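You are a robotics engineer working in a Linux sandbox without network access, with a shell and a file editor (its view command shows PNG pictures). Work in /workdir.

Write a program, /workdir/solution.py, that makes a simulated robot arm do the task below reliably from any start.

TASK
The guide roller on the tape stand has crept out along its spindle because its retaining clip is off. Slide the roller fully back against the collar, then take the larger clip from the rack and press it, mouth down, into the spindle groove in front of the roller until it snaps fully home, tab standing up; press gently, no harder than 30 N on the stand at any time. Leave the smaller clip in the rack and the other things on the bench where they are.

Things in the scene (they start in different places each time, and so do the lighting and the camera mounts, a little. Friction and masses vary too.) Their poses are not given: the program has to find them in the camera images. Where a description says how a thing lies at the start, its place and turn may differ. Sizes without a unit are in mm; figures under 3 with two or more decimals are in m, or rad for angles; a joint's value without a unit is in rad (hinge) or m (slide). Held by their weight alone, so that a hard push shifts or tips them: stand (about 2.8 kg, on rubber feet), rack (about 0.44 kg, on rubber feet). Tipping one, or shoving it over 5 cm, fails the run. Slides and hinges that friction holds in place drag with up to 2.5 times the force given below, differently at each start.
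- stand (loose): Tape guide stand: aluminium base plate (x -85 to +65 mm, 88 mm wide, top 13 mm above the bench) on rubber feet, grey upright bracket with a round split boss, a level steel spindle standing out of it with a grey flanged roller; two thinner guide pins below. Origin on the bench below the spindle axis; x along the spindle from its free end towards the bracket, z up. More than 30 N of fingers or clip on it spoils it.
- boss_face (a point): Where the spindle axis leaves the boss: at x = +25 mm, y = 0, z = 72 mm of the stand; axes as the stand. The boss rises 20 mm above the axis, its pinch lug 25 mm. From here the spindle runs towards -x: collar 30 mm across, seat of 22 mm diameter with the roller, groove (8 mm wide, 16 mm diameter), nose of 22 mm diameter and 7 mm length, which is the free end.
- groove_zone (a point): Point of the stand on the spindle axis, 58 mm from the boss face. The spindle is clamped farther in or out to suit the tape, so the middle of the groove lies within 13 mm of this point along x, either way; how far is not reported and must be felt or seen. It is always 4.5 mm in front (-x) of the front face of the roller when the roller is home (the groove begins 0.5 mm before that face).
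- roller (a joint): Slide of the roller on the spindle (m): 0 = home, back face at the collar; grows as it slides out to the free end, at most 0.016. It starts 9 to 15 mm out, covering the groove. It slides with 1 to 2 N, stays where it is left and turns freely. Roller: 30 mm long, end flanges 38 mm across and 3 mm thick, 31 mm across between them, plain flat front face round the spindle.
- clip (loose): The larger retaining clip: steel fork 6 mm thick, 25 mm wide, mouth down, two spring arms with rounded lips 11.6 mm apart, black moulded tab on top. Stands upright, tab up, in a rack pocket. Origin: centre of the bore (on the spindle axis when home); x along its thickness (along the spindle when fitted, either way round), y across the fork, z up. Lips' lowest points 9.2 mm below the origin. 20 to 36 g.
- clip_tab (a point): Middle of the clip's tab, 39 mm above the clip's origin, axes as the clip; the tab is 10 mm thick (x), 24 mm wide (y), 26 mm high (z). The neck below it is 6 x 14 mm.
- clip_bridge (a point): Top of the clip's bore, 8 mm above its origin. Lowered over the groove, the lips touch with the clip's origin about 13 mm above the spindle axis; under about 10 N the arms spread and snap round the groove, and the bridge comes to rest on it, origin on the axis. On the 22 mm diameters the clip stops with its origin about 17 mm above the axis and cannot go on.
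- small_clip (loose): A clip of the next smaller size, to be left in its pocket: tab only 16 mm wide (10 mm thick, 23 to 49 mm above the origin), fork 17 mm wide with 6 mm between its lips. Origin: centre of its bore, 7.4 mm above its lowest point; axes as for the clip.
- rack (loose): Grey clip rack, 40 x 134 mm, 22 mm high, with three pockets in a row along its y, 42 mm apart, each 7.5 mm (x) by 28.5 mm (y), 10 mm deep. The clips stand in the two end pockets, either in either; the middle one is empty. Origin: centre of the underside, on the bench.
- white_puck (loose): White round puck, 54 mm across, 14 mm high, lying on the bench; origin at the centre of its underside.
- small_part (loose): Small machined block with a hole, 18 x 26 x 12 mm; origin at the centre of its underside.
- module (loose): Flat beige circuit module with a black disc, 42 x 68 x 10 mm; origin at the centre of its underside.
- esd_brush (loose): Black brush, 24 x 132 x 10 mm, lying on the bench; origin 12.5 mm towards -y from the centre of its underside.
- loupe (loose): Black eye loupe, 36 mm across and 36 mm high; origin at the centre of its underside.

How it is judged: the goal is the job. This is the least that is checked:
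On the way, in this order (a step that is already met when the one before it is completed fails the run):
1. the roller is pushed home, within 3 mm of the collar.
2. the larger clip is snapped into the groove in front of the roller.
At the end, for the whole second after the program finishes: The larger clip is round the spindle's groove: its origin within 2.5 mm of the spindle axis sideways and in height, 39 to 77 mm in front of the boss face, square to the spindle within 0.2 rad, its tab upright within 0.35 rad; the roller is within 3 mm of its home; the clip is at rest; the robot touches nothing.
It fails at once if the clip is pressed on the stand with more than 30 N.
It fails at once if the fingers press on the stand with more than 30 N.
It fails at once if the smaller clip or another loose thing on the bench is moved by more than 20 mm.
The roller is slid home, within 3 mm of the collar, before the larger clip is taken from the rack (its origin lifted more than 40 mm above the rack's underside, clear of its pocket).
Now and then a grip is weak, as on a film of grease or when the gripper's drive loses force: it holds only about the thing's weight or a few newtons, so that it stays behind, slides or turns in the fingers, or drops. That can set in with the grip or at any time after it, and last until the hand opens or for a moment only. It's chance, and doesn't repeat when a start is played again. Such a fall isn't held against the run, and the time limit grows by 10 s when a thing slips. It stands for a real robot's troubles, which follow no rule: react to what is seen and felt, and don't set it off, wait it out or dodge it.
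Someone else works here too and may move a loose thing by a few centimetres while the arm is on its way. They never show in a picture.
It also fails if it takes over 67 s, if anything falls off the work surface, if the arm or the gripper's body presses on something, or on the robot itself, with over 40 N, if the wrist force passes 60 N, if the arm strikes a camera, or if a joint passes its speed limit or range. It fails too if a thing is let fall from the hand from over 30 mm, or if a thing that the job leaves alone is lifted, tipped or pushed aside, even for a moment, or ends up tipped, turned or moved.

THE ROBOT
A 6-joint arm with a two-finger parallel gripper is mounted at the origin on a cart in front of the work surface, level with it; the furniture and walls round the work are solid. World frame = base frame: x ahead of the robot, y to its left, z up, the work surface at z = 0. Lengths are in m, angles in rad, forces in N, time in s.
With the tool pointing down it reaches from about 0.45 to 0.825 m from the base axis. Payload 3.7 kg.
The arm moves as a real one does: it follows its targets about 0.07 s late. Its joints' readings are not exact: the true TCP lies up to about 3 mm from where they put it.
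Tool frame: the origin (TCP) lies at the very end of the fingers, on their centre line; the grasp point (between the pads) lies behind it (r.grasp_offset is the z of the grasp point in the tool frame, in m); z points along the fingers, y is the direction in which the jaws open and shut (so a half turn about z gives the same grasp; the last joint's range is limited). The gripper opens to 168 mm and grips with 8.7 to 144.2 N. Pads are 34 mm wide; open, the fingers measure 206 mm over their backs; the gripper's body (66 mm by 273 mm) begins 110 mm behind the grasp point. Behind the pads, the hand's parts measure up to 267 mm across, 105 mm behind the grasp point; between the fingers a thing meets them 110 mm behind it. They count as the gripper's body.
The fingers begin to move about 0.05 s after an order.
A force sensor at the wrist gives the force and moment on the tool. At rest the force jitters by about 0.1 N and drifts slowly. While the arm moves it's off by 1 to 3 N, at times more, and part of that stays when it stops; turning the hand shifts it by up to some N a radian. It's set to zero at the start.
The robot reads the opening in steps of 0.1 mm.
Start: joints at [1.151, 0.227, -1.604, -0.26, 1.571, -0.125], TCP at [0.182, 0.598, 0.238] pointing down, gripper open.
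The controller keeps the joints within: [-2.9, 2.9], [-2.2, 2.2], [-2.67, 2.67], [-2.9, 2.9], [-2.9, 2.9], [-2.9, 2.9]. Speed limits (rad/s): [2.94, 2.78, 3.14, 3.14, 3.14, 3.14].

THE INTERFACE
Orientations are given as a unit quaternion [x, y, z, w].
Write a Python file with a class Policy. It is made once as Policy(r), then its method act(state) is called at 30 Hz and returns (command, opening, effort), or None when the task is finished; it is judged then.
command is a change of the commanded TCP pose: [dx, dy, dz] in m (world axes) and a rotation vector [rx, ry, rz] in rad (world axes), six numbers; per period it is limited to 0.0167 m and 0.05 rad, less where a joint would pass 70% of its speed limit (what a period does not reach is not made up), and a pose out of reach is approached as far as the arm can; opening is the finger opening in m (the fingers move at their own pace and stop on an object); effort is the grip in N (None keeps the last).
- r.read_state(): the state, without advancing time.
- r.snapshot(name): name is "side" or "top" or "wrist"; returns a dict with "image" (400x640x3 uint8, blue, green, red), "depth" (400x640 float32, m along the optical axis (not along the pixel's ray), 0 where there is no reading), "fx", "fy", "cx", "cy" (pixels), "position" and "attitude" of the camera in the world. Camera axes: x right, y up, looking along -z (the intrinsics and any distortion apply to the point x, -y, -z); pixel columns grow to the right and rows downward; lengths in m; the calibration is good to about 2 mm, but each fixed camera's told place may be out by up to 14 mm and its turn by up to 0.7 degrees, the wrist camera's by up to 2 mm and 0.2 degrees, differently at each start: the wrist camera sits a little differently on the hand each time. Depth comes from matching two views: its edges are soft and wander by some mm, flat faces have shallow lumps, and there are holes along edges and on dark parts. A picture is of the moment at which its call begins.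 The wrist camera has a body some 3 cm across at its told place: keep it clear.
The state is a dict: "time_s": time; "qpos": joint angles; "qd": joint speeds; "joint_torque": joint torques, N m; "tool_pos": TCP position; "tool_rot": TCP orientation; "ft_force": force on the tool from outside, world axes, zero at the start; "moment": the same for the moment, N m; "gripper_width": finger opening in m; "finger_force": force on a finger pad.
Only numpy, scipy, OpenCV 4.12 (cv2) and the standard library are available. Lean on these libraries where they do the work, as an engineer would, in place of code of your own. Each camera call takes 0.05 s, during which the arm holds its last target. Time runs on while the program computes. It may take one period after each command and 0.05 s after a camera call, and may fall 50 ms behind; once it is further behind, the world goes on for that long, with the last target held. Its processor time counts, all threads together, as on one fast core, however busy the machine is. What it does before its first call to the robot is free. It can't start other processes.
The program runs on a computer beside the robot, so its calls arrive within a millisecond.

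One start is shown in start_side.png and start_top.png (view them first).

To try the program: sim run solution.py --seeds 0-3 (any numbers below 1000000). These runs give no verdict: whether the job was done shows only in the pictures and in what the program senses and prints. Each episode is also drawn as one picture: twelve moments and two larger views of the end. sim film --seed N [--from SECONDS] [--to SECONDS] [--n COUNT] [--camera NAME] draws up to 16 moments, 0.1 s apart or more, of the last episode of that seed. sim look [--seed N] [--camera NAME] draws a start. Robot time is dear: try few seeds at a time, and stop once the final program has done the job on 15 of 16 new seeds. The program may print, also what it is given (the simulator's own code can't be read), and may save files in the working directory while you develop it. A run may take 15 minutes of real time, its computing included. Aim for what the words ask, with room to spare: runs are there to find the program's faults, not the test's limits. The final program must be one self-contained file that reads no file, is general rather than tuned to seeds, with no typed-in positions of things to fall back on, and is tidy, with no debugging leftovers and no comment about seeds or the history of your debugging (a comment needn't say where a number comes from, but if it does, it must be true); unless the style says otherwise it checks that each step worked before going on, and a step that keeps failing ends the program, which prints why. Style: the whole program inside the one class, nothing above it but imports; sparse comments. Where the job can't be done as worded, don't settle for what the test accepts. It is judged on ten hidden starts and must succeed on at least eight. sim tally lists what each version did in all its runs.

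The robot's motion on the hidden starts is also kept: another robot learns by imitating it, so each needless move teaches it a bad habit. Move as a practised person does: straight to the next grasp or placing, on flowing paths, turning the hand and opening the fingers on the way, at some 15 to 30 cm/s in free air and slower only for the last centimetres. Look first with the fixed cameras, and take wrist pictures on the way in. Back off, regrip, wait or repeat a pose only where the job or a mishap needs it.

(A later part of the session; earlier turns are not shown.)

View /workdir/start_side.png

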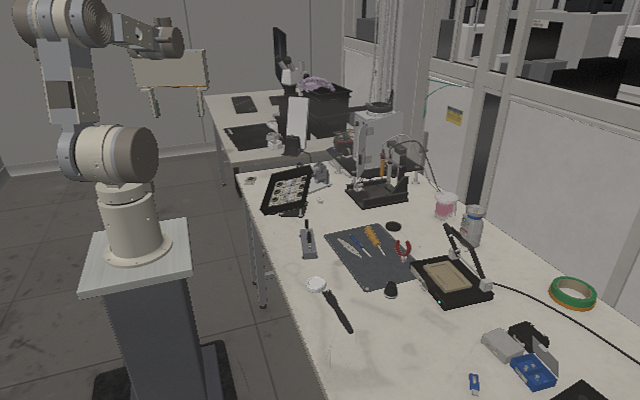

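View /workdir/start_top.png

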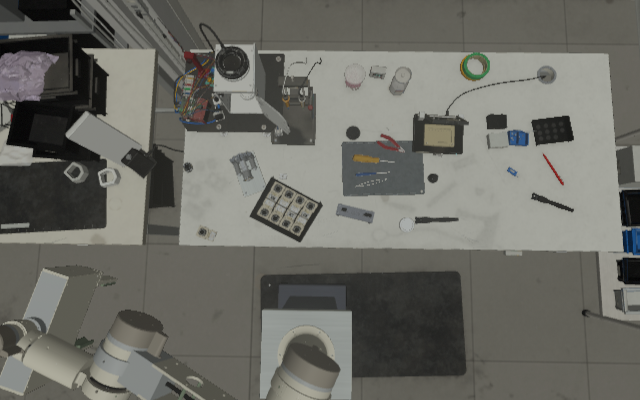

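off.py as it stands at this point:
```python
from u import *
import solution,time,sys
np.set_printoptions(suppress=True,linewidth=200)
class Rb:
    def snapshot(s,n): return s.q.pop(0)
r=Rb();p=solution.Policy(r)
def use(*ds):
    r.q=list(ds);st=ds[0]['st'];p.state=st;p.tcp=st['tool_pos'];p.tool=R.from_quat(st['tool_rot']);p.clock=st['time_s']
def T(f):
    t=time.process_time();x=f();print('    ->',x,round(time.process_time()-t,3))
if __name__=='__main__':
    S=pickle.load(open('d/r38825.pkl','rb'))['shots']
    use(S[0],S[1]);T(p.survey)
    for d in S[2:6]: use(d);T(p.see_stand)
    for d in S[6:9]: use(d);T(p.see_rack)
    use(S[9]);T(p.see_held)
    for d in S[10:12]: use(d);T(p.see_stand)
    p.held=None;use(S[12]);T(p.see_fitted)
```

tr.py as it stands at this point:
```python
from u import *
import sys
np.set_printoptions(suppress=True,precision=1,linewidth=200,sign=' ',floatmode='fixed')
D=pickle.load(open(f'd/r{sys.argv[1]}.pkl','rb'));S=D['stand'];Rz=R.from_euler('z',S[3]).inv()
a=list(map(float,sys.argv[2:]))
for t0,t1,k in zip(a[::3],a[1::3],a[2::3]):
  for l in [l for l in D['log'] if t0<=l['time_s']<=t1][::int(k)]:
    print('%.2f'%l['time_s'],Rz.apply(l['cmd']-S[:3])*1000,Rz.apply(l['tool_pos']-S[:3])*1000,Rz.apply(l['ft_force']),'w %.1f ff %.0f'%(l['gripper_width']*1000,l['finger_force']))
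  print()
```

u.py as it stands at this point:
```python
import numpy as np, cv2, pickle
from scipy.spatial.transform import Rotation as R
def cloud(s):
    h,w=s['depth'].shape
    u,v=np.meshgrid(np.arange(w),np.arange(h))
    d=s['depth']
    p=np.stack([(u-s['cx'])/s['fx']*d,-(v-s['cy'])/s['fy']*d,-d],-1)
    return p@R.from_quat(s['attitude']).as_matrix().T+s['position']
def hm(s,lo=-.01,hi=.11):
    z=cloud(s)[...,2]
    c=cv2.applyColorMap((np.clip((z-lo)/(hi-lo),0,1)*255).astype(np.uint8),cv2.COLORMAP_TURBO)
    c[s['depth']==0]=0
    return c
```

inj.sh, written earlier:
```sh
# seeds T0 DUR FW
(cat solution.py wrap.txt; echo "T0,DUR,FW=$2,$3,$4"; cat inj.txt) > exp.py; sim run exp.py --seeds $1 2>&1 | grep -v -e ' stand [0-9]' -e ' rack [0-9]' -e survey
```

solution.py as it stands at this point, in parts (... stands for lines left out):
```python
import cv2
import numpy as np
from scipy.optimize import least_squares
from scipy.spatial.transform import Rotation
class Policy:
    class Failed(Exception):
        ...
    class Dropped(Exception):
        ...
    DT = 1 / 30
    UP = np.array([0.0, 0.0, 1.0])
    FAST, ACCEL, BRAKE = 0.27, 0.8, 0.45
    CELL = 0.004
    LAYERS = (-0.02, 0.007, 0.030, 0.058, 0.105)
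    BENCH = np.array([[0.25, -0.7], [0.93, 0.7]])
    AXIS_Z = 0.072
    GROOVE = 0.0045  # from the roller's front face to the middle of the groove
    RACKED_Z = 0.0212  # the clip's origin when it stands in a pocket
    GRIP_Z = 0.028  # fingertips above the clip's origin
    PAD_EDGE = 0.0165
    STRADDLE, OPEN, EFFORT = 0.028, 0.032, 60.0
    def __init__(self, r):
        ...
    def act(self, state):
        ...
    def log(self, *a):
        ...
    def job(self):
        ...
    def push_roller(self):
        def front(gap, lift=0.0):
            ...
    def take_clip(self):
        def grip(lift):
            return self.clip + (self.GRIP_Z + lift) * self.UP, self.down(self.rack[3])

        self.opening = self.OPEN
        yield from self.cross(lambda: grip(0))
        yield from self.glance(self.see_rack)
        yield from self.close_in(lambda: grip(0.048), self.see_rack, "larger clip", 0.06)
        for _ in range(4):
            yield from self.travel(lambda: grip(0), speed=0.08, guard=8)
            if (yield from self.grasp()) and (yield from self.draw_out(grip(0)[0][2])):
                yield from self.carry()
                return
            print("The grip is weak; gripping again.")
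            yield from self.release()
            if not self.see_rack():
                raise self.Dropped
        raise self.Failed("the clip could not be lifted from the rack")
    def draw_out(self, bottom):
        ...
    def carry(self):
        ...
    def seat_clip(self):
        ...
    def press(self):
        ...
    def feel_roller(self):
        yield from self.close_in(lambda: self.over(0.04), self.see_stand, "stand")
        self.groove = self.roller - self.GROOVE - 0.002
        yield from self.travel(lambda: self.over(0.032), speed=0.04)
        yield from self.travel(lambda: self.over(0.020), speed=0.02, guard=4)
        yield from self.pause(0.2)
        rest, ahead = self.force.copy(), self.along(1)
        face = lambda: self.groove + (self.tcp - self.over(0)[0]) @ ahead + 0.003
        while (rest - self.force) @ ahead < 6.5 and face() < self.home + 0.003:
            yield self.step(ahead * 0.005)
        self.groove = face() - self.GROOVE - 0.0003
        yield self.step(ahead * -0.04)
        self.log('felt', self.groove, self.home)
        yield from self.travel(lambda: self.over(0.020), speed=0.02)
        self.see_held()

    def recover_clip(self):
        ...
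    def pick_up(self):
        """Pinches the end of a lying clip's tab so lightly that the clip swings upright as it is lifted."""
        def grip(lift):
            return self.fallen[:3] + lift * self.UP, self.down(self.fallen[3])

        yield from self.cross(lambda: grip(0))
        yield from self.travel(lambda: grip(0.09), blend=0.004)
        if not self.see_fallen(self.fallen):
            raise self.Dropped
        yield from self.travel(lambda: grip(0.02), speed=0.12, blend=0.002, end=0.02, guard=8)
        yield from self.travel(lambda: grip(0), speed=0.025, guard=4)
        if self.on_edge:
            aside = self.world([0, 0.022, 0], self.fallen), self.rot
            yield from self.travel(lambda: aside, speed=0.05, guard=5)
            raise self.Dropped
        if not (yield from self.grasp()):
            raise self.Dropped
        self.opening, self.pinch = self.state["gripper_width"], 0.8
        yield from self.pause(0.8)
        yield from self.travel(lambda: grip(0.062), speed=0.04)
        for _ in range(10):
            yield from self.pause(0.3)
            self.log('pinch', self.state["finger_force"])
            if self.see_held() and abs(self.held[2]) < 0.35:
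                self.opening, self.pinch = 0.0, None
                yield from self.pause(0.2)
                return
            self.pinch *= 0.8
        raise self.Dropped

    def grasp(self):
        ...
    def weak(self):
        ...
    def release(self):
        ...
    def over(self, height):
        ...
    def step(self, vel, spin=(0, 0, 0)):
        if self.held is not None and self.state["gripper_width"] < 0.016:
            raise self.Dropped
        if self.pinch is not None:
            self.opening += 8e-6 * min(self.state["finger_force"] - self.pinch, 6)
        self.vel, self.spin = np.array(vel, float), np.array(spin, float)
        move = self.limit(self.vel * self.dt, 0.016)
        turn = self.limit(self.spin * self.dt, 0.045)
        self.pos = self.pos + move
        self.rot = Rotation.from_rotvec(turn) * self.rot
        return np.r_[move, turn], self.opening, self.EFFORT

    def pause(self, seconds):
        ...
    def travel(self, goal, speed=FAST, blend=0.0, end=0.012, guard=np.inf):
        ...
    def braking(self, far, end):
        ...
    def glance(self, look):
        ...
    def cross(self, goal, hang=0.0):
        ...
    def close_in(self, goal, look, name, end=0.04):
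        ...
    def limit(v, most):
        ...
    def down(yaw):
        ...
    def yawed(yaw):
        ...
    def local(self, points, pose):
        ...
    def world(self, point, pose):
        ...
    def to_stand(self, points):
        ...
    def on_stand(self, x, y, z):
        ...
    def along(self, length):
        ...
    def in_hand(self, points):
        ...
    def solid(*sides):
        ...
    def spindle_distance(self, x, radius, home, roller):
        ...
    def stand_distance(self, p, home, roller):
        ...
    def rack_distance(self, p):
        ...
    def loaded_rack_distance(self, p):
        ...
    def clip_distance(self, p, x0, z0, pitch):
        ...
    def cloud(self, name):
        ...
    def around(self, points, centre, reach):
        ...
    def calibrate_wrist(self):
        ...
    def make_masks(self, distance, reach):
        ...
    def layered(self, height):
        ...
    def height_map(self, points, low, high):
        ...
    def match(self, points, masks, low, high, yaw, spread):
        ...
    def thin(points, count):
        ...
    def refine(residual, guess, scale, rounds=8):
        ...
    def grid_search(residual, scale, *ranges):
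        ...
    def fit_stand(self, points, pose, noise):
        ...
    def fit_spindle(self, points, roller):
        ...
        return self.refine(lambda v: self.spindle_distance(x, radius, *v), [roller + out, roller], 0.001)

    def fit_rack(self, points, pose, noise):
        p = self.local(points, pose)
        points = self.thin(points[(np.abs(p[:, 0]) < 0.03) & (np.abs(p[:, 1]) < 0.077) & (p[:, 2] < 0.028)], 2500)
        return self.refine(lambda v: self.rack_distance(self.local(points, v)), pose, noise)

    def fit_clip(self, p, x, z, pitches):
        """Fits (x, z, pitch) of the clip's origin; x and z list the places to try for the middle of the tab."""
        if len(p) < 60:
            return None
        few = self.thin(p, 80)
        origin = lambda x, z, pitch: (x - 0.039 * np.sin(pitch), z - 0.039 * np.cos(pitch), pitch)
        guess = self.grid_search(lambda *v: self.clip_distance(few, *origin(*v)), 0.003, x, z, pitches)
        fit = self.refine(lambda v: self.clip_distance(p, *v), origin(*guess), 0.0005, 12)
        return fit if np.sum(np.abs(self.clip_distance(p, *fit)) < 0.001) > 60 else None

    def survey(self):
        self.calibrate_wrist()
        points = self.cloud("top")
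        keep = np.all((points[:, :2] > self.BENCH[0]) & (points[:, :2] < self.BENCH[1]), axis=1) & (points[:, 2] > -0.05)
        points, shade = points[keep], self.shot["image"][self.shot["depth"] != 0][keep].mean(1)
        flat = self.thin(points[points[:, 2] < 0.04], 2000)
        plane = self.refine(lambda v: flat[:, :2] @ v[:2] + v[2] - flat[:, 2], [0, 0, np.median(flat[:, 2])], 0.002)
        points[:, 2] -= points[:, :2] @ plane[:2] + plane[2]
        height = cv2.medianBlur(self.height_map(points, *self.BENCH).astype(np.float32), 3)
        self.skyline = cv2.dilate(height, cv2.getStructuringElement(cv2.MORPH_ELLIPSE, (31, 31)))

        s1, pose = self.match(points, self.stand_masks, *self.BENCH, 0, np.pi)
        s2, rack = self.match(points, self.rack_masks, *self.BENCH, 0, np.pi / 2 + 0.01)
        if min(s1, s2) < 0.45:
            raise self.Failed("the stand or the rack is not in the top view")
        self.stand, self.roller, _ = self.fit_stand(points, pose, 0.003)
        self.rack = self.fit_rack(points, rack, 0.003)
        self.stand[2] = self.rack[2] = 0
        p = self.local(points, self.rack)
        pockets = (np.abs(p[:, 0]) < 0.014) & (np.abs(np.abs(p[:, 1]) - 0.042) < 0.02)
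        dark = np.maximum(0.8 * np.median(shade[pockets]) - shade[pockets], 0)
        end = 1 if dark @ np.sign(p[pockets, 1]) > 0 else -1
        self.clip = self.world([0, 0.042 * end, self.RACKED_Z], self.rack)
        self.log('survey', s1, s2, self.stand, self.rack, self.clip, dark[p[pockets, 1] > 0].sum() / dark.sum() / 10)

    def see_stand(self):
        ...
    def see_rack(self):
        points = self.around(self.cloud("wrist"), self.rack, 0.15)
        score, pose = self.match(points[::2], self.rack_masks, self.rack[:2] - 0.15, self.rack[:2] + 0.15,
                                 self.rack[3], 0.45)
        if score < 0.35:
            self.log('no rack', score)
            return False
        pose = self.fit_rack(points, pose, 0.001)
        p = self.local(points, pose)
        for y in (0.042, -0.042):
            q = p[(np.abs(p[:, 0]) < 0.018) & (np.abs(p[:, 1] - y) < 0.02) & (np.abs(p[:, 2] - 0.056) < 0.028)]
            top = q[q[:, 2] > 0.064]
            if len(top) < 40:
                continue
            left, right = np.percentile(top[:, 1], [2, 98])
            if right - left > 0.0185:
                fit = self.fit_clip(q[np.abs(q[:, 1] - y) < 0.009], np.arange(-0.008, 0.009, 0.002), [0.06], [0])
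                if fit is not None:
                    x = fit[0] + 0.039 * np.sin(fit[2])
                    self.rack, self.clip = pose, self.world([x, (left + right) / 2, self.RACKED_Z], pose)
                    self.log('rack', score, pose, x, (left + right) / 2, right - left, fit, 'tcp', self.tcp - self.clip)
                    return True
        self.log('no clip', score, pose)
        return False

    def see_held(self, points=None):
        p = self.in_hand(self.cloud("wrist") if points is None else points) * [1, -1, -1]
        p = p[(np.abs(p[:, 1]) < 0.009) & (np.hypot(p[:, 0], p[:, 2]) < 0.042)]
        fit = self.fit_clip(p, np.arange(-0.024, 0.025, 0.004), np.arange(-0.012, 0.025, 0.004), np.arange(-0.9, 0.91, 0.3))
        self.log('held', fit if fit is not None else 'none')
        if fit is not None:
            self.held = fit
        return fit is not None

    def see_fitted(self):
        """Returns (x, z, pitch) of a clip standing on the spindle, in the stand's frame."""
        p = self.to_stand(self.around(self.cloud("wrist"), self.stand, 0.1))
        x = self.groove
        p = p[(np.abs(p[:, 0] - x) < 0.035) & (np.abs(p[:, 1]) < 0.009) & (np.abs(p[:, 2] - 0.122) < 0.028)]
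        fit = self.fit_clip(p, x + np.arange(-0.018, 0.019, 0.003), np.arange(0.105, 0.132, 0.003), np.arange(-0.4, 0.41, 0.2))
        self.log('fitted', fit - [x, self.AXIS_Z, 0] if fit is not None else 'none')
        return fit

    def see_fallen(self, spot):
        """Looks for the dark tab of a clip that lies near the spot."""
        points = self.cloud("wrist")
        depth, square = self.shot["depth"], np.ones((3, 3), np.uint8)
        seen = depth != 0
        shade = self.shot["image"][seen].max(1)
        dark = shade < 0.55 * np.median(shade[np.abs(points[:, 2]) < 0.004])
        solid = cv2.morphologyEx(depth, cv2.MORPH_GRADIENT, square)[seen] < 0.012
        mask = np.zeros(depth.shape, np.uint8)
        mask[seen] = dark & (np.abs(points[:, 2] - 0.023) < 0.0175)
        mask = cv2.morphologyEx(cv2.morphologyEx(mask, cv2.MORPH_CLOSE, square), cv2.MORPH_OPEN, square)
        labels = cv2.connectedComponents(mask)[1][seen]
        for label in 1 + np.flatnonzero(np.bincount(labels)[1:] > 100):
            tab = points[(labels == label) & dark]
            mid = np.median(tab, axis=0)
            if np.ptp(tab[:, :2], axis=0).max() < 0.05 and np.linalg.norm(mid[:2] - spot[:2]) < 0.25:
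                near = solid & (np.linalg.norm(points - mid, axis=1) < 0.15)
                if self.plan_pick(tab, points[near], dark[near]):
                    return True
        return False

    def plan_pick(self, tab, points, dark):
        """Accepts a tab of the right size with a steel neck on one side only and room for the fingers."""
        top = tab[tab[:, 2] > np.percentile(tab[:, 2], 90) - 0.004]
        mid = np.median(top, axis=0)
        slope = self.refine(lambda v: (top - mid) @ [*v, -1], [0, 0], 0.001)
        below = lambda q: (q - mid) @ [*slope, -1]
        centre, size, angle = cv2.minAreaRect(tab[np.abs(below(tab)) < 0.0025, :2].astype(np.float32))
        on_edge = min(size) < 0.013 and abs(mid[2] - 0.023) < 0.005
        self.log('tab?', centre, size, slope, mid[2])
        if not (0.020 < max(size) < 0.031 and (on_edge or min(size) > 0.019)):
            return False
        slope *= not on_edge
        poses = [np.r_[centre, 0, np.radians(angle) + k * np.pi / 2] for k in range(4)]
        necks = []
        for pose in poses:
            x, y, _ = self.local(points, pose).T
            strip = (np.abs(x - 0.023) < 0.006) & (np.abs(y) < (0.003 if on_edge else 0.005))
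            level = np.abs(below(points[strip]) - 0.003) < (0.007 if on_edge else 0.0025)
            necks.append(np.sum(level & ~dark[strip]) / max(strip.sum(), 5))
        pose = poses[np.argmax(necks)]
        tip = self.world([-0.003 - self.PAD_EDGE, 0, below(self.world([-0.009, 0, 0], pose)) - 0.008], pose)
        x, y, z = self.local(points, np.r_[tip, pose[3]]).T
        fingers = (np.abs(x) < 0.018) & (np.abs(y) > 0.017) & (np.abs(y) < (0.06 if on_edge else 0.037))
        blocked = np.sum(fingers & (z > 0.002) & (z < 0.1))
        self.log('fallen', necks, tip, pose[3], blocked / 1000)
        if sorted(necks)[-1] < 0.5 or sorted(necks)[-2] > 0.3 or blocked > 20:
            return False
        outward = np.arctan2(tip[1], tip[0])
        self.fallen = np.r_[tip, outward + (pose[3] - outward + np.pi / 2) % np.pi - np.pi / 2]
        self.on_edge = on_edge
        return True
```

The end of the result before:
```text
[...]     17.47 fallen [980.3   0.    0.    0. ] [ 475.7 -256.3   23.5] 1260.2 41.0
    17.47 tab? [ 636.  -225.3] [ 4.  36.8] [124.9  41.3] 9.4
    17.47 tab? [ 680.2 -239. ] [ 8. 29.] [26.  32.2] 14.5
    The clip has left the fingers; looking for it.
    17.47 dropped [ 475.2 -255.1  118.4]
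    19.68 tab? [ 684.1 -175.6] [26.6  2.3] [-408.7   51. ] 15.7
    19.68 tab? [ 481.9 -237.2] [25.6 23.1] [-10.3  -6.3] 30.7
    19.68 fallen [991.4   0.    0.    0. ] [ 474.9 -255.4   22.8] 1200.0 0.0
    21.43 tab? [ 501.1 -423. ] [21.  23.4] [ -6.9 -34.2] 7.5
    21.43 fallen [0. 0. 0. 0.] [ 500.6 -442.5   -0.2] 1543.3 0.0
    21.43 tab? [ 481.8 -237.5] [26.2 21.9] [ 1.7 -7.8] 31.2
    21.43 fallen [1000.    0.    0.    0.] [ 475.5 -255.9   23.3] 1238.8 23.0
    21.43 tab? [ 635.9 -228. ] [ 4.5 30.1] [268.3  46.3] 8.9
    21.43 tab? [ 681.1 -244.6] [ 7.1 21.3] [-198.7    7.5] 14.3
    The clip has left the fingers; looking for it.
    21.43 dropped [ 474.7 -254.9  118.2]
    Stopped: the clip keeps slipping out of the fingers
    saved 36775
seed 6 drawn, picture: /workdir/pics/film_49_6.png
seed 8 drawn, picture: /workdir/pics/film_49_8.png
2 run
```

```bash
cd /workdir; python3 - <<'E'
s=open('solution.py').read()
s=s.replace("near = solid & (np.linalg.norm(points - mid, axis=1) < 0.15)","near = solid & (np.linalg.norm(points - mid, axis=1) < 0.15) & (points[:, 2] < self.tcp[2] - 0.015)")
s=s.replace("(z > 0.002) & (z < 0.1))","(z > 0.002))")
open('solution.py','w').write(s)
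E
sh inj.sh 6,8 0.75 0.15 0 | grep -v 'tab?'
```

```text
seed 6: ran (25.12 s, 0.53 s of it while the program computed)
  peaks (forces smoothed over 0.04 s; joint_speed as a share of its limit): {'wrist_N': 11.05, 'joint_speed': 0.48}
  printed:
    4.67 touch -21.6 -21.7 -31.5
    8.98 grasp 23.5 60.0
    inject 9.65 [ 0.51093872 -0.28482121  0.10335327]
    The clip has left the fingers; looking for it.
    9.95 dropped [ 512.6 -284.6  183.3]
    13.4 grasp 23.5 60.0
    16.33 held [ -6.7 -28.2 177.4]
    16.92 held [ -2.5 -28.8  75.5]
    18.2 pressed [-0.1  0.3 16.9] 5.2
    The clip missed the groove; feeling for the roller.
    18.53 held [ -6.9 -28.2 179.9]
    20.85 felt -26.3 -21.9
    20.92 held [  2.  -28.8 -27.3]
    22.7 pressed [1.7 1.  0. ] 9.7
    22.97 fitted [ -0.2   0.2 -32.9]
    Done: the roller is home and the clip is seated.
    saved 37203
seed 8: ran (25.45 s, 0.55 s of it while the program computed)
  peaks (forces smoothed over 0.04 s; joint_speed as a share of its limit): {'wrist_N': 10.64, 'joint_speed': 0.48}; upsets: ['stand was moved 16 mm at 2.9 s']
  printed:
    5.77 touch -26.3 -26.4 -39.2
    9.68 grasp 23.5 60.0
    inject 10.35 [ 0.48622713 -0.19383079  0.10355248]
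    The clip has left the fingers; looking for it.
    10.65 dropped [ 490.  -191.   183.1]
    13.5 grasp 23.5 59.7
    The grip is weak; gripping again.
    14.07 no clip 468.5 [ 448.6 -299.4   -1.3 -293.6]
    The clip has left the fingers; looking for it.
    14.07 dropped [ 492.7 -200.3   49. ]
    17.33 grasp 23.5 60.0
    19.83 held [ -6.9 -28.4 186.9]
    20.42 held [ -7.  -28.3 188.4]
    23.03 pressed [ 0.8  0.3 -0. ] 9.0
    23.3 fitted [  1.9   0.4 -29.6]
    Done: the roller is home and the clip is seated.
    saved 36775
seed 6 drawn, picture: /workdir/pics/film_51_6.png
seed 8 drawn, picture: /workdir/pics/film_51_8.png
2 run
```

```bash
cd /workdir; export OMP_NUM_THREADS=1 OPENBLAS_NUM_THREADS=1; python3 - <<'E'
s=open('solution.py').read()
def rep(a,b,n=1):
    global s
    assert s.count(a)>=1,a
    s=s.replace(a,b)
rep('''        fit = self.refine(lambda v: self.clip_distance(p, *v), origin(*guess), 0.0005, 12)
''','''        guess = self.grid_search(lambda *v: self.clip_distance(few, *origin(*v)), 0.0015,
                                 *(guess + np.outer(np.linspace(-1, 1, 7), [0.003, 0.003, 0.24])).T)
        fit = self.refine(lambda v: self.clip_distance(p, *v), origin(*guess), 0.0005, 12)
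''')
rep('''            print("The grip is weak; gripping again.")
            yield from self.release()
            if not self.see_rack():
                raise self.Dropped
''','''            if self.state["gripper_width"] < 0.016:
                raise self.Dropped
            print("The grip is weak; gripping again.")
            yield from self.release()
''')
open('solution.py','w').write(s)
E
cat > o3.py <<'E'
from off import *
exec(open('m.py').read().split("def plot")[1].split("row=[]")[0].join(["def plot",""]))
S=pickle.load(open(sys.argv[1],'rb'))['shots']
use(S[0],S[1]);p.survey();row=[]
for d in S:
    if d['name']=='wrist' and d['st']['time_s']>float(sys.argv[2]) and d['st']['gripper_width']<.026:
        use(d);T(p.see_held);use(d);P=p.in_hand(p.cloud('wrist'))*[1000,-1000,-1000]
        row.append(plot(P[(abs(P[:,1])<9)&(np.hypot(P[:,0],P[:,2])<55)],0,2,c=(0,-10),W=450))
cv2.imwrite('a.png',np.hstack(row[:5]))
E
python3 o3.py d/r37203.pkl 15; python3 tr.py 37203 19.8 21.2 3
```

View /workdir/a.png

```text
0.0 survey 653.3 705.8 [589.6 292.9   0.  412.5] [ 519.6 -331.8    0.   166.1] [ 512.6 -290.4   21.2] 61.1
16.33 held [ -6.8 -28.1 180.2]
    -> True 0.022
16.92 held [ -7.  -28.2 180.6]
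    -> True 0.025
18.53 held [ -6.9 -28.2 181.4]
    -> True 0.023
20.92 held [ -1.5 -28.8  48.9]
    -> True 0.026
19.82 [-26.9  -0.0 121.0] [-26.8   0.3 121.2] [ 0.1 -0.4 -0.6] w 23.5 ff 60
19.92 [-26.7  -0.0 121.0] [-26.8   0.3 121.3] [ 0.1 -0.4  0.3] w 23.5 ff 60
20.02 [-26.2  -0.0 121.0] [-26.8   0.3 121.3] [ 0.1 -0.3  0.4] w 23.5 ff 60
20.12 [-25.7   0.0 121.0] [-26.3   0.3 121.7] [-0.1 -0.5  0.0] w 23.5 ff 60
20.22 [-25.2   0.0 121.0] [-25.3   0.2 122.4] [ 0.1 -0.5  0.4] w 23.5 ff 60
20.32 [-24.7   0.0 121.0] [-24.8   0.2 122.2] [-0.1 -0.2 -0.2] w 23.5 ff 60
20.42 [-24.2   0.0 121.0] [-24.4   0.2 122.0] [ 0.3 -0.3 -0.1] w 23.5 ff 60
20.52 [-23.7   0.0 121.0] [-23.9   0.1 121.9] [-0.1 -0.2 -0.0] w 23.5 ff 60
20.62 [-23.2   0.0 121.0] [-23.4   0.1 121.8] [-2.1 -0.5  0.3] w 23.5 ff 60
20.72 [-22.7   0.0 121.0] [-23.1   0.1 121.6] [-4.1 -0.5  0.8] w 23.5 ff 60
20.82 [-23.7   0.0 121.0] [-22.8   0.0 121.4] [-6.6 -0.5  1.3] w 23.5 ff 60
20.92 [-25.0  -0.0 120.3] [-23.3   0.1 121.0] [-2.1 -0.4  0.0] w 23.5 ff 60
21.07 [-26.1  -0.0 118.3] [-23.9   0.1 121.8] [ 0.7 -0.6  0.5] w 23.5 ff 60
21.17 [-27.1  -0.1 116.3] [-25.0   0.2 120.4] [ 0.1 -0.5  0.0] w 23.5 ff 60
```

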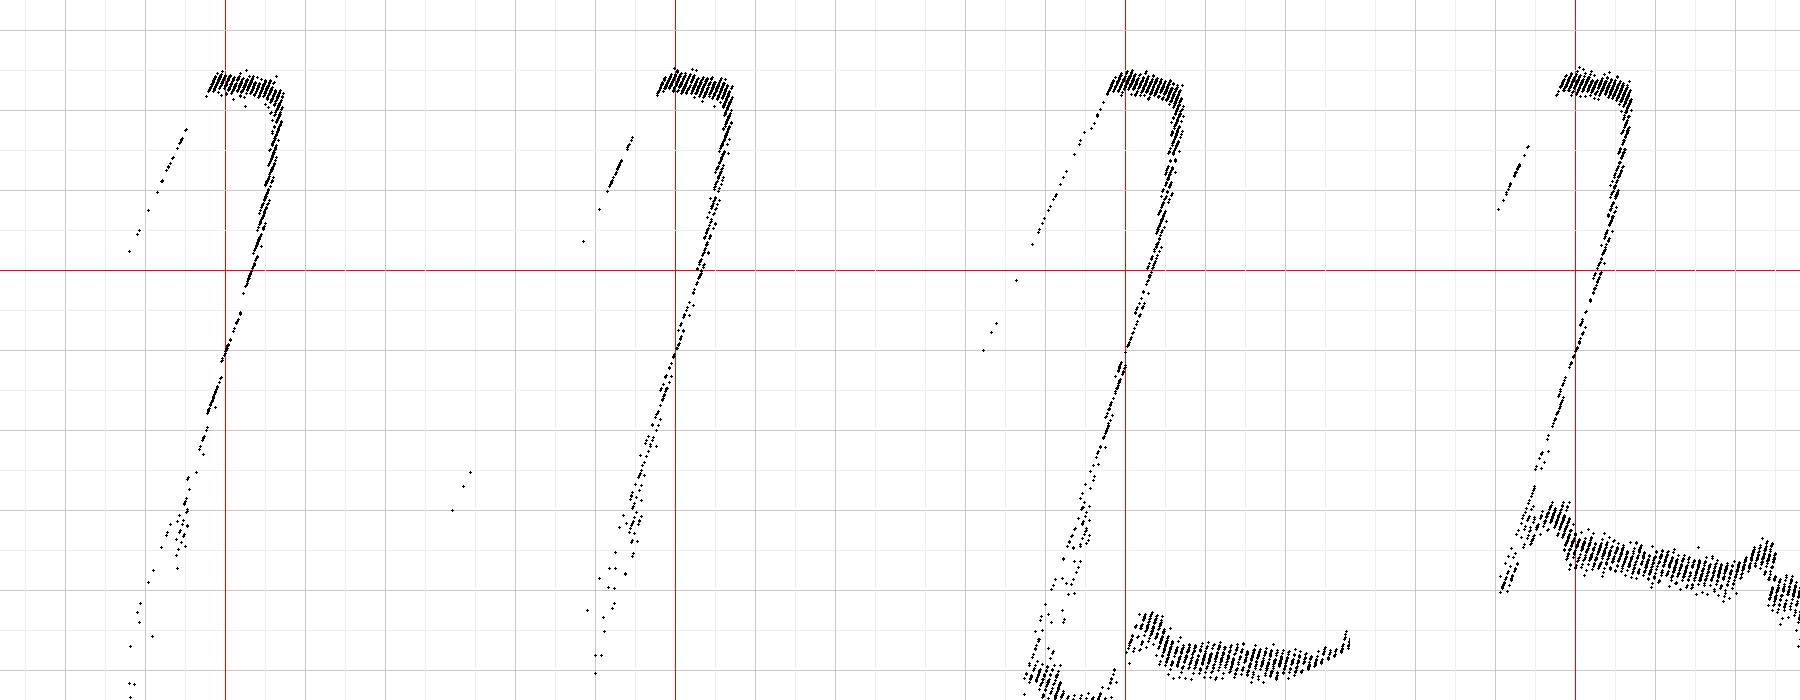

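```bash
cd /workdir; python3 - <<'E'
s=open('solution.py').read()
def rep(a,b,n=1):
    global s
    assert s.count(a)>=1,a
    s=s.replace(a,b)
rep('''speed=0.02)
        self.see_held()
''','''speed=0.02)
''')
rep('''        p = self.in_hand(self.cloud("wrist") if points is None else points) * [1, -1, -1]
        p = p[(np.abs(p[:, 1]) < 0.009) & (np.hypot(p[:, 0], p[:, 2]) < 0.042)]
''','''        points = self.cloud("wrist") if points is None else points
        p = self.in_hand(points) * [1, -1, -1]
        near = (np.abs(p[:, 1]) < 0.009) & (np.hypot(p[:, 0], p[:, 2]) < 0.045)
        p = p[near][self.stand_distance(self.to_stand(points[near]), self.home, self.roller) > 0.003]
''')
open('solution.py','w').write(s)
E
sh inj.sh 6,8,10 1.25 0.1 0 | grep -v 'tab?'
```

```text
seed 6: ran (40.29 s, 0.56 s of it while the program computed)
  peaks (forces smoothed over 0.04 s; joint_speed as a share of its limit): {'wrist_N': 9.16, 'joint_speed': 0.41}
  printed:
    4.69 touch -21.8 -21.9 -31.8
    9.01 grasp 23.5 60.0
    inject 10.175 [ 0.51466076 -0.25661892  0.21065518]
    The clip has left the fingers; looking for it.
    10.44 dropped [ 521.8 -184.2  217. ]
    11.57 fallen [  0.  990.1   0.    0. ] [ 587.  -126.5    1.2] 1622.5 0.0
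    13.32 fallen [  0.  986.1   0.    0. ] [ 587.9 -127.9    1.5] 1621.8 0.0
    15.41 grasp 22.8 60.0
    18.18 pinch 0.0
    18.18 held none
    18.52 pinch 0.0
    18.52 held none
    18.88 pinch 0.0
    18.88 held none
    19.23 pinch 0.0
    19.23 held none
    19.57 pinch 0.0
    19.57 held none
    19.93 pinch 0.0
    19.93 held none
    20.27 pinch 0.0
    20.27 held none
    20.62 pinch 0.0
    20.62 held none
    20.98 pinch 0.0
    20.98 held none
    21.32 pinch 0.0
    21.32 held none
    The clip has left the fingers; looking for it.
    21.32 dropped [ 588.2 -127.5   64.3]
    23.68 fallen [  0.  952.8   0.    0. ] [ 588.  -128.5    1.8] 1606.7 0.0
    25.46 fallen [  0.  977.9   0.    0. ] [ 588.  -129.8    2.2] 1615.3 0.0
    27.54 grasp 22.8 60.0
    30.31 pinch 799.9
    30.31 held [-28.   -9.3 889.8]
    30.66 pinch 655.9
    30.66 held [-45.4 -28.6 848.7]
    31.01 pinch 520.4
    31.01 held [    8.8    -4.1 -1148.4]
    31.36 pinch 420.7
    31.36 held [   19.2    -9.5 -1192.9]
    31.71 pinch 338.1
    31.71 held [   21.1    -5.8 -1335.3]
    32.06 pinch 266.6
    32.06 held [-18.5 -44.8 213.5]
    34.74 held [-15.3 -45.4 153.8]
    35.29 held [-15.5 -45.4 157.6]
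    37.88 pressed [1.  0.1 0. ] 8.6
    38.14 fitted [0.3 0.4 5.6]
    Done: the roller is home and the clip is seated.
    saved 37203
seed 8: ran (15.76 s, 0.54 s of it while the program computed)
  peaks (forces smoothed over 0.04 s; joint_speed as a share of its limit): {'wrist_N': 9.04, 'joint_speed': 0.33}; upsets: ['stand was moved 16 mm at 2.9 s']
  printed:
    5.72 touch -26.3 -26.3 -39.3
    9.64 grasp 23.5 60.0
    inject 10.8083 [ 0.50029327 -0.15911626  0.20909696]
    The clip has left the fingers; looking for it.
    11.07 dropped [522.4 -88.6 213.1]
    12.14 fallen [  0.    0.  673.3   0. ] [567.3  43.1   0.6] 4233.5 590.0
    14.41 fallen [  0.   0. 500.   0.] [567.   43.6   0.7] 4257.5 213.0
    Stopped: the clip fell where it cannot be seen or gripped
    saved 36775
seed 10: ran (27.17 s, 0.57 s of it while the program computed)
  peaks (forces smoothed over 0.04 s; joint_speed as a share of its limit): {'wrist_N': 9.4, 'joint_speed': 0.41}
  printed:
    4.78 touch -18.0 -18.2 -31.8
    9.16 grasp 23.5 60.0
    inject 10.325 [ 0.48679897 -0.22399633  0.20606128]
    The clip has left the fingers; looking for it.
    10.59 dropped [ 500.9 -151.6  210.2]
    11.62 fallen [   0.    0. 1000.    0.] [550.2 -87.5   0.2] 4696.1 0.0
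    13.47 fallen [  0.    0.  971.3   0. ] [551.2 -88.7   0.5] 4687.4 0.0
    15.56 grasp 22.7 60.0
    18.32 pinch 799.7
    18.32 held [  46.2  -29.  -850.7]
    18.68 pinch 662.9
    18.68 held [  44.9  -30.4 -813.9]
    19.02 pinch 527.4
    19.02 held [  33.5  -39.2 -525.1]
    19.38 pinch 414.2
    19.38 held [  26.4  -22.5 -298.4]
    21.73 held [  21.8  -44.3 -269.6]
    22.14 held [  21.5  -44.3 -260.2]
    24.76 pressed [ 0.8  0.2 -0.3] 8.9
    25.02 fitted [ 0.5  0.1 -4. ]
    Done: the roller is home and the clip is seated.
    saved 38223
seed 6 drawn, picture: /workdir/pics/film_54_6.png
seed 8 drawn, picture: /workdir/pics/film_54_8.png
seed 10 drawn, picture: /workdir/pics/film_54_10.png
3 run
```

```bash
cd /workdir; export OMP_NUM_THREADS=1 OPENBLAS_NUM_THREADS=1; python3 - <<'E'
from u import *
L=pickle.load(open('d/r37203.pkl','rb'))['log']
for a,b in((15.1,17.2),(27.2,28.8)):
  print([(round(l['time_s'],2),round(l['open']*1e3,2),round(l['gripper_width']*1e3,1),round(l['finger_force'],2),round(l['tool_pos'][2]*1e3,1)) for l in L if a<l['time_s']<b][::2])
E
sed -i 's/d\[.st.\]\[.gripper_width.\]<.026/d["st"]["gripper_width"]<.026/' o3.py; sed -i 's/p.survey();row/p.survey();p.home=p.roller;row/' o3.py; python3 o3.py d/r38223.pkl 18.2; cp a.png b.png; python3 o3.py d/r37203.pkl 30.9 ; python3 -c "
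import cv2,numpy as np
cv2.imwrite('a.png',np.vstack([cv2.imread('b.png'),cv2.imread('a.png')]))"
```

View /workdir/a.png

```text
[(15.11, 34.0, 34.0, 0.0, np.float64(2.6)), (15.18, 0.0, 34.0, 0.0, np.float64(1.8)), (15.24, 0.0, 30.6, 0.0, np.float64(1.7)), (15.31, 0.0, 23.0, 60.48, np.float64(1.8)), (15.38, 0.0, 22.9, 59.99, np.float64(1.9)), (15.44, 22.88, 22.8, 59.99, np.float64(2.0)), (15.51, 22.97, 22.8, 59.99, np.float64(2.2)), (15.57, 23.07, 22.8, 59.99, np.float64(2.3)), (15.64, 23.16, 23.4, 25.94, np.float64(2.4)), (15.71, 23.26, 23.5, 19.68, np.float64(2.4)), (15.78, 23.36, 23.7, 17.11, np.float64(2.4)), (15.84, 23.45, 23.7, 14.95, np.float64(2.4)), (15.91, 23.55, 23.8, 12.84, np.float64(2.4)), (15.97, 23.64, 23.8, 10.72, np.float64(2.4)), (16.04, 23.74, 23.8, 8.6, np.float64(2.4)), (16.11, 23.83, 23.9, 6.5, np.float64(2.4)), (16.18, 23.9, 23.9, 4.56, np.float64(2.4)), (16.24, 23.94, 24.0, 3.12, np.float64(2.4)), (16.31, 23.97, 24.0, 2.25, np.float64(2.9)), (16.38, 23.99, 24.0, 1.74, np.float64(4.5)), (16.44, 24.0, 24.0, 1.43, np.float64(7.7)), (16.51, 24.0, 24.0, 0.51, np.float64(11.2)), (16.57, 23.99, 24.0, 0.04, np.float64(14.3)), (16.64, 23.98, 24.0, 0.0, np.float64(17.0)), (16.71, 23.96, 24.0, 0.0, np.float64(19.5)), (16.77, 23.95, 24.0, 0.0, np.float64(22.0)), (16.84, 23.94, 24.0, 0.0, np.float64(24.5)), (16.91, 23.93, 24.0, 0.0, np.float64(27.1)), (16.98, 23.91, 24.0, 0.0, np.float64(29.8)), (17.04, 23.9, 23.9, 0.0, np.float64(32.5)), (17.11, 23.89, 23.9, 0.0, np.float64(35.2)), (17.18, 23.87, 23.9, 0.0, np.float64(37.8))]
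[(27.21, 34.0, 34.0, 0.0, np.float64(4.1)), (27.27, 0.0, 34.0, 0.0, np.float64(2.9)), (27.34, 0.0, 33.4, 0.0, np.float64(2.5)), (27.41, 0.0, 26.6, 0.0, np.float64(2.6)), (27.48, 0.0, 22.8, 60.01, np.float64(2.6)), (27.54, 22.83, 22.8, 60.0, np.float64(2.8)), (27.61, 22.93, 22.8, 60.0, np.float64(2.9)), (27.68, 23.02, 22.8, 60.0, np.float64(3.1)), (27.74, 23.12, 23.0, 35.11, np.float64(3.1)), (27.81, 23.21, 23.5, 21.62, np.float64(3.2)), (27.88, 23.31, 23.5, 18.06, np.float64(3.2)), (27.94, 23.4, 23.7, 15.82, np.float64(3.2)), (28.01, 23.5, 23.7, 13.72, np.float64(3.2)), (28.07, 23.6, 23.8, 11.63, np.float64(3.2)), (28.14, 23.69, 23.8, 9.55, np.float64(3.2)), (28.21, 23.79, 23.9, 7.46, np.float64(3.2)), (28.27, 23.87, 23.9, 5.37, np.float64(3.2)), (28.34, 23.92, 23.9, 3.45, np.float64(3.2)), (28.41, 23.95, 24.0, 2.13, np.float64(3.4)), (28.48, 23.96, 24.0, 1.38, np.float64(4.2)), (28.54, 23.96, 24.0, 1.01, np.float64(6.8)), (28.61, 23.96, 24.0, 0.85, np.float64(10.3)), (28.68, 23.96, 24.0, 0.8, np.float64(13.6)), (28.74, 23.96, 24.0, 0.78, np.float64(16.5))]
0.0 survey 628.8 688.9 [615.6 334.6   0.   56.3] [ 477.  -217.2    0.   105.7] [ 481.5 -258.9   21.2] 37.4
18.32 held [  46.2  -29.  -850.7]
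    -> True 0.032
18.68 held [  44.9  -30.4 -813.9]
    -> True 0.028
19.02 held [  33.5  -39.2 -525.1]
    -> True 0.027
19.38 held [  26.4  -22.5 -298.4]
    -> True 0.03
21.73 held [  21.8  -44.3 -269.6]
    -> True 0.028
22.14 held [  21.5  -44.3 -260.2]
    -> True 0.023
0.0 survey 653.3 705.8 [589.6 292.9   0.  412.5] [ 519.6 -331.8    0.   166.1] [ 512.6 -290.4   21.2] 61.1
31.01 held [    8.8    -4.1 -1148.4]
    -> True 0.029
31.36 held [   19.2    -9.5 -1192.9]
    -> True 0.027
31.71 held [   21.1    -5.8 -1335.3]
    -> True 0.025
32.06 held [-18.5 -44.8 213.5]
    -> True 0.024
34.74 held [-15.3 -45.4 153.8]
    -> True 0.025
35.29 held [-15.5 -45.4 157.6]
    -> True 0.023
```

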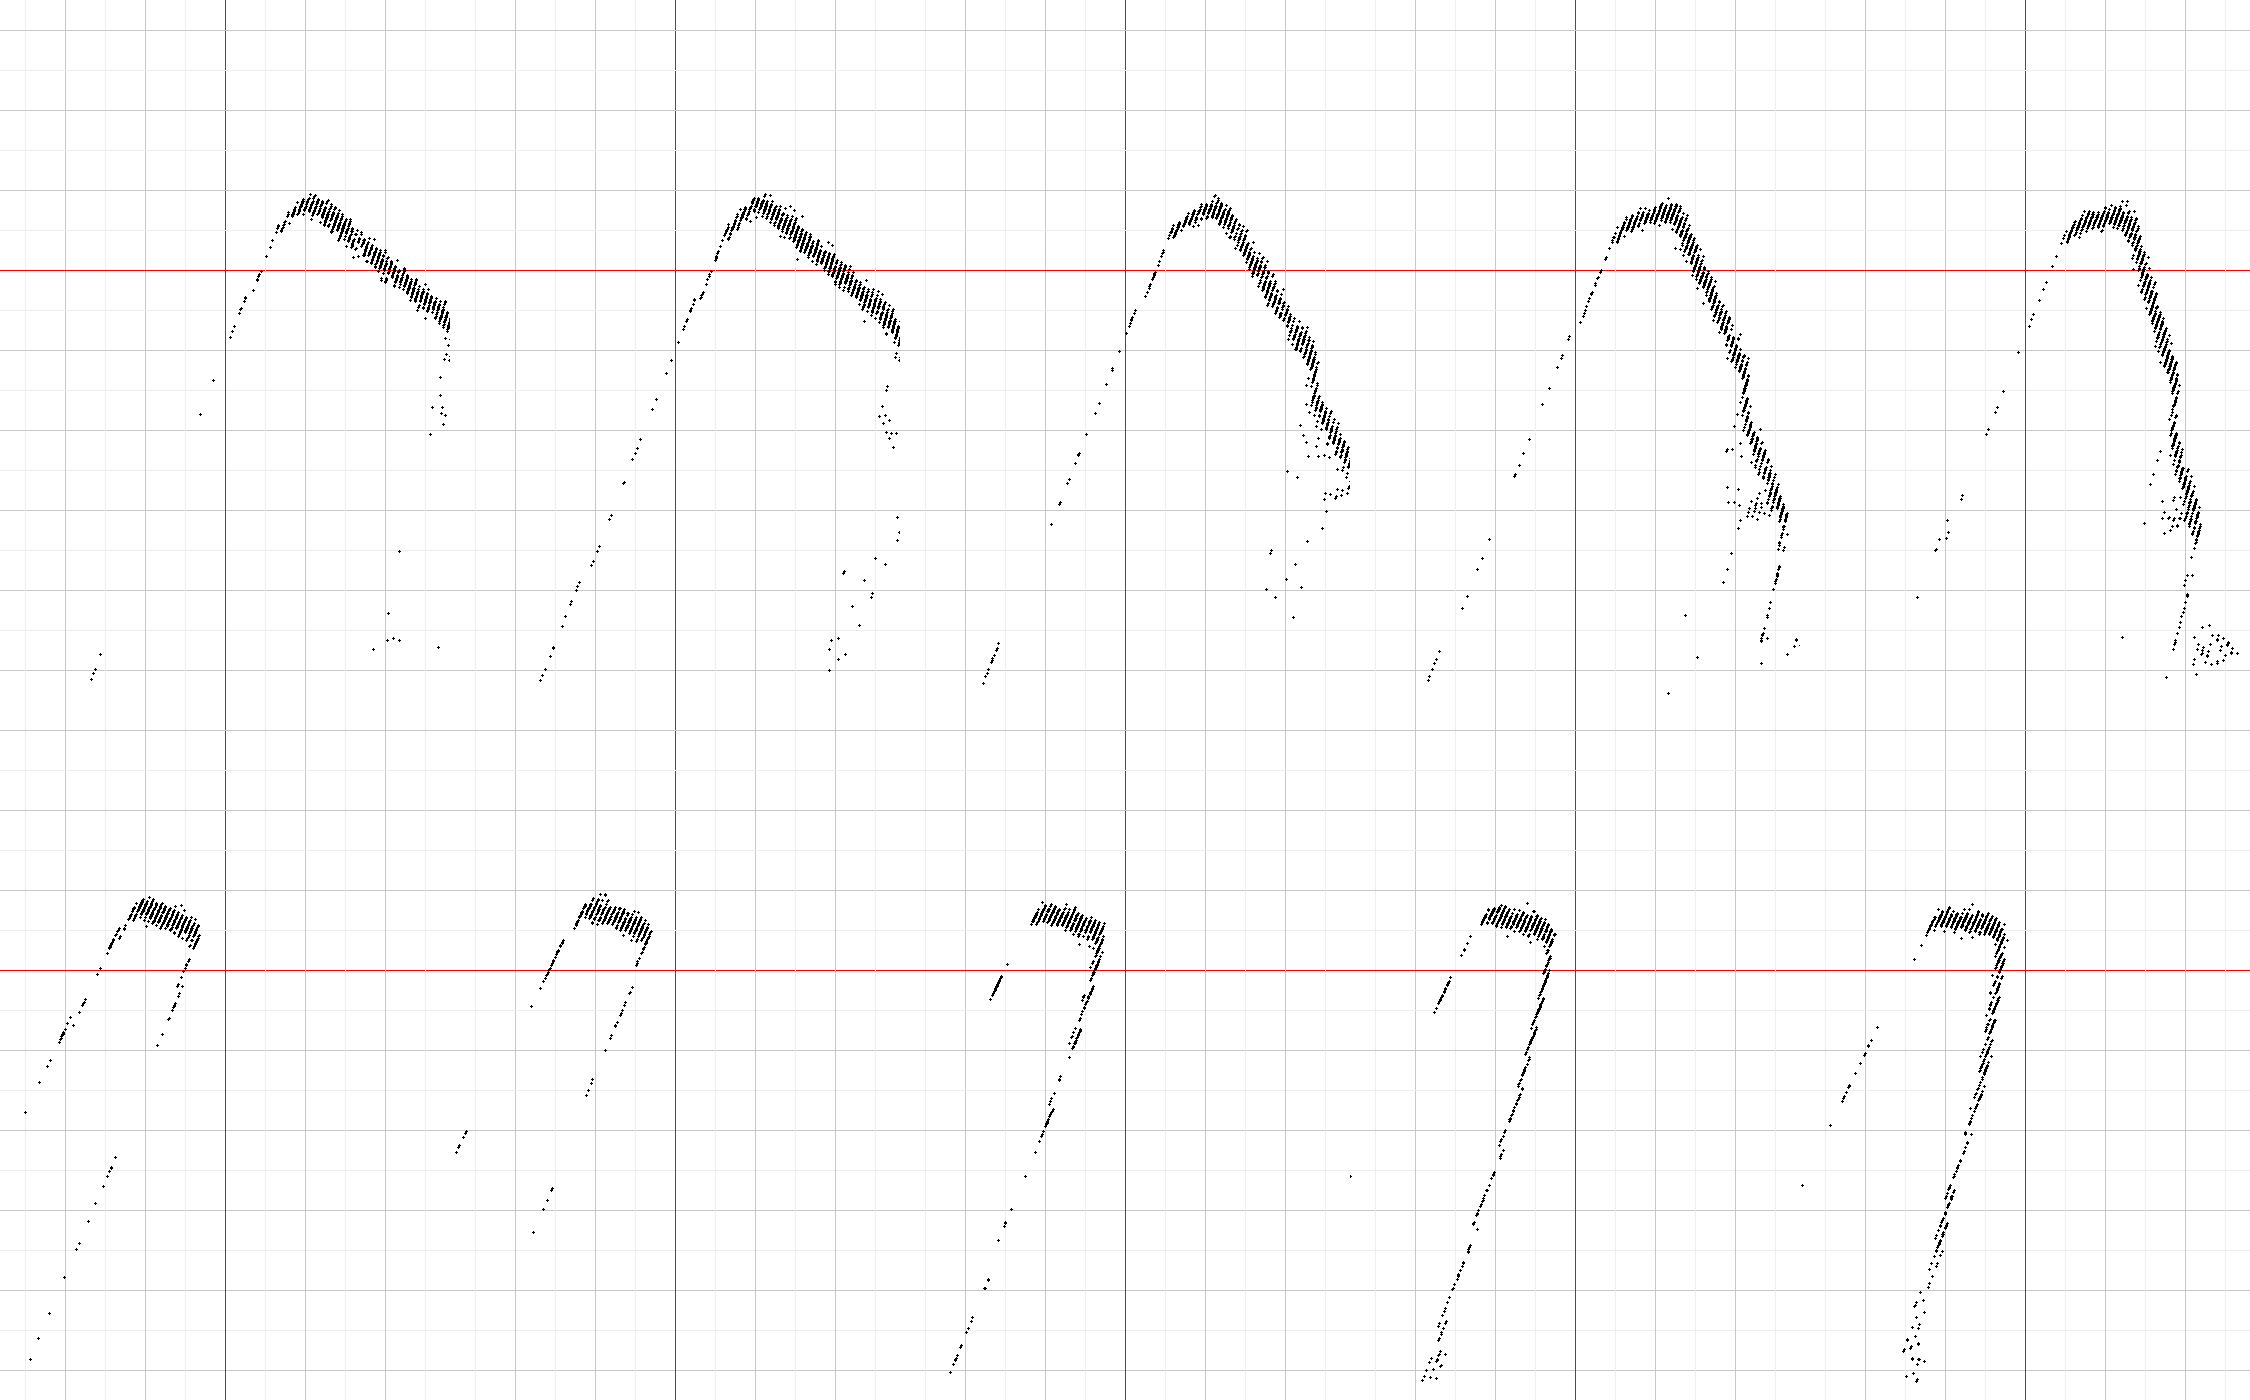

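```bash
cd /workdir; export OMP_NUM_THREADS=1 OPENBLAS_NUM_THREADS=1; python3 - <<'E'
s=open('solution.py').read()
def rep(a,b,n=1):
    global s
    assert s.count(a)>=1,a
    s=s.replace(a,b)
def cut(a,b,new):
    global s
    i=s.index(a);j=s.index(b,i) if b else len(s)
    s=s[:i]+new+s[j:]
cut("    def fit_clip","    def survey",'''    def fit_clip(self, p):
        """Fits (x, z, pitch) of the clip's origin, searching from the highest points: the top of the tab."""
        if len(p) < 80:
            return None
        few = self.thin(p, 100)
        x, _, z = np.median(p[np.argsort(p[:, 2])[-50:]], axis=0)
        origin = lambda x, z, pitch: (x - 0.052 * np.sin(pitch), z - 0.052 * np.cos(pitch), pitch)
        guess = self.grid_search(lambda *v: self.clip_distance(few, *origin(*v)), 0.002, x + np.linspace(-0.006, 0.006, 9),
                                 z + np.linspace(-0.004, 0, 4), np.linspace(-0.9, 0.9, 25))
        fit = self.refine(lambda v: self.clip_distance(p, *v), origin(*guess), 0.0005, 12)
        return fit if np.sum(np.abs(self.clip_distance(p, *fit)) < 0.001) > 70 else None

''')
rep("< 0.009], np.arange(-0.008, 0.009, 0.002), [0.06], [0])","< 0.009])")
rep("self.fit_clip(p, np.arange(-0.024, 0.025, 0.004), np.arange(-0.012, 0.025, 0.004), np.arange(-0.9, 0.91, 0.3))","self.fit_clip(p)")
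rep("self.fit_clip(p, x + np.arange(-0.018, 0.019, 0.003), np.arange(0.105, 0.132, 0.003), np.arange(-0.4, 0.41, 0.2))","self.fit_clip(p)")
cut('''        self.opening, self.pinch = self.state["gripper_width"], 0.8''',"    def grasp",'''        self.opening, self.pinch = self.state["gripper_width"], 0.5
        yield from self.travel(lambda: grip(0.06), speed=0.04)
        for _ in range(8):
            yield from self.pause(0.3)
            self.log('pinch', self.state["finger_force"])
            if not self.see_held():
                break
            if -0.4 < self.held[2] < 0.25:
                self.opening, self.pinch = 0.0, None
                yield from self.pause(0.2)
                return
            self.pinch *= 0.8
        yield from self.travel(lambda: grip(0.02), speed=0.06, guard=4)
        raise self.Dropped

''')
rep('''            self.opening += 8e-6 * min(self.state["finger_force"] - self.pinch, 6)''','''            excess = self.state["finger_force"] - self.pinch
            self.opening += 8e-6 * min(excess, 6) if excess > 0 else 2e-5 * excess''')
open('solution.py','w').write(s)
E
python3 o3.py d/r38223.pkl 18.2; python3 o3.py d/r37203.pkl 30.9; python3 off.py | grep -A1 -e held -e fitted -e rack; sh inj.sh 1,4 1.0 99 0.5 | grep -v 'tab?'
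```

```text
0.0 survey 628.8 688.9 [615.6 334.6   0.   56.3] [ 477.  -217.2    0.   105.7] [ 481.5 -258.9   21.2] 37.4
18.32 held [  46.2  -29.  -850.6]
    -> True 0.03
18.68 held [  44.9  -30.4 -813.9]
    -> True 0.031
19.02 held [  33.5  -39.2 -525. ]
    -> True 0.028
19.38 held [  27.7  -42.1 -393. ]
    -> True 0.025
21.73 held [  21.8  -44.3 -269.6]
    -> True 0.029
22.14 held [  21.5  -44.3 -260.2]
    -> True 0.025
0.0 survey 653.3 705.8 [589.6 292.9   0.  412.5] [ 519.6 -331.8    0.   166.1] [ 512.6 -290.4   21.2] 61.1
31.01 held [-32.3 -39.  523.4]
    -> True 0.033
31.36 held [-24.4 -42.7 320.4]
    -> True 0.033
31.71 held [-21.6 -43.8 275.4]
    -> True 0.032
32.06 held [-18.5 -44.8 213.8]
    -> True 0.027
34.74 held [-15.3 -45.4 153.8]
    -> True 0.03
35.29 held [-15.5 -45.4 157.6]
    -> True 0.029
7.62 rack 793.8 [ 459.9 -233.8   -1.4 -710.4] 0.4 -42.1 22.7 [ 0.6 21.1 -4.6] tcp [  1.4  57.7 152.1]
    -> True 0.038
8.01 rack 727.9 [ 459.9 -233.9   -1.2 -702.9] -0.1 -42.8 21.6 [-0.5 21.1 10. ] tcp [  1.3   9.1 125. ]
    -> True 0.043
8.39 rack 595.5 [ 460.1 -234.1   -1.  -706.9] 0.2 -42.7 22.8 [-0.2 21.1  9.2] tcp [ 1.5  1.7 74.5]
    -> True 0.043
10.24 held [ -1.5 -31.1  15. ]
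    -> True 0.032
12.26 held [ -1.4 -31.2   7.6]
12.26 stand 751.0 868.6 [551.  268.9  -1.4 478.5] [-20.3 -20.5] tcp [-50.7 -34.7 194.3]
--
13.01 held [ -1.  -31.2   0.1]
13.01 stand 565.4 878.1 [550.9 268.3  -1.4 476.9] [-19.3 -19.7] tcp [-24.1  -0.  137.7]
--
17.49 fitted [0.2 0.  0.6]
    -> [-0.02378062  0.07200493  0.00061204] 0.019
seed 1: ran (18.51 s, 0.51 s of it while the program computed)
  peaks (forces smoothed over 0.04 s; joint_speed as a share of its limit): {'wrist_N': 6.89, 'joint_speed': 0.32}
  printed:
    4.64 touch -19.7 -19.5 -31.4
    8.72 grasp 23.5 60.0
    inject 9.6583 [ 0.43389826 -0.26464641  0.17513873]
    11.46 held none
    12.04 held none
    13.43 pressed [ 0.   0.  11.8] 0.0
    13.69 fitted none
    The clip has left the fingers; looking for it.
    13.69 dropped [529.1 257.1 108.7]
    14.74 fitted none
    14.74 fallen [342.1 268.3 434.  913. ] [410.6 353.5   0.2] 4769.0 88.0
    15.78 fitted none
    15.78 fallen [624.1 693.1 613.6 768.5] [401.6 351.3  -0.2] 5155.3 100.0
    17.11 fitted none
    17.11 fallen [0. 0. 0. 0.] [636.  438.6   4.8] 457.6 0.0
    Stopped: the clip fell where it cannot be seen or gripped
    saved 38825
seed 4: ran (18.55 s, 0.55 s of it while the program computed)
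  peaks (forces smoothed over 0.04 s; joint_speed as a share of its limit): {'wrist_N': 7.5, 'joint_speed': 0.3}
  printed:
    4.65 touch -39.6 -39.5 -51.1
    8.73 grasp 23.5 60.0
    inject 9.6667 [ 0.49792197 -0.22064627  0.1762749 ]
    11.37 held none
    11.98 held none
    13.37 pressed [ 0.  -0.  11.6] 0.6
    13.63 fitted none
    The clip has left the fingers; looking for it.
    13.63 dropped [554.7 282.4 108.6]
    14.78 fitted none
    14.78 fallen [258.1 397.3 969.7 273.5] [441.2 432.8  -0.1] 4362.8 128.0
    15.82 fitted none
    15.82 fallen [ 282.8  253.  1000.   286.9] [440.8 433.    0. ] 4362.7 136.0
    17.15 fitted none
    17.15 fallen [0. 0. 0. 0.] [637.1 437.5   5.3] 540.3 0.0
    17.15 fallen [197.8 461.5 983.3 278.8] [440.1 433.2   0.7] 4435.0 114.0
    Stopped: the clip fell where it cannot be seen or gripped
    saved 39178
seed 1 drawn, picture: /workdir/pics/film_56_1.png
seed 4 drawn, picture: /workdir/pics/film_56_4.png
2 run
```

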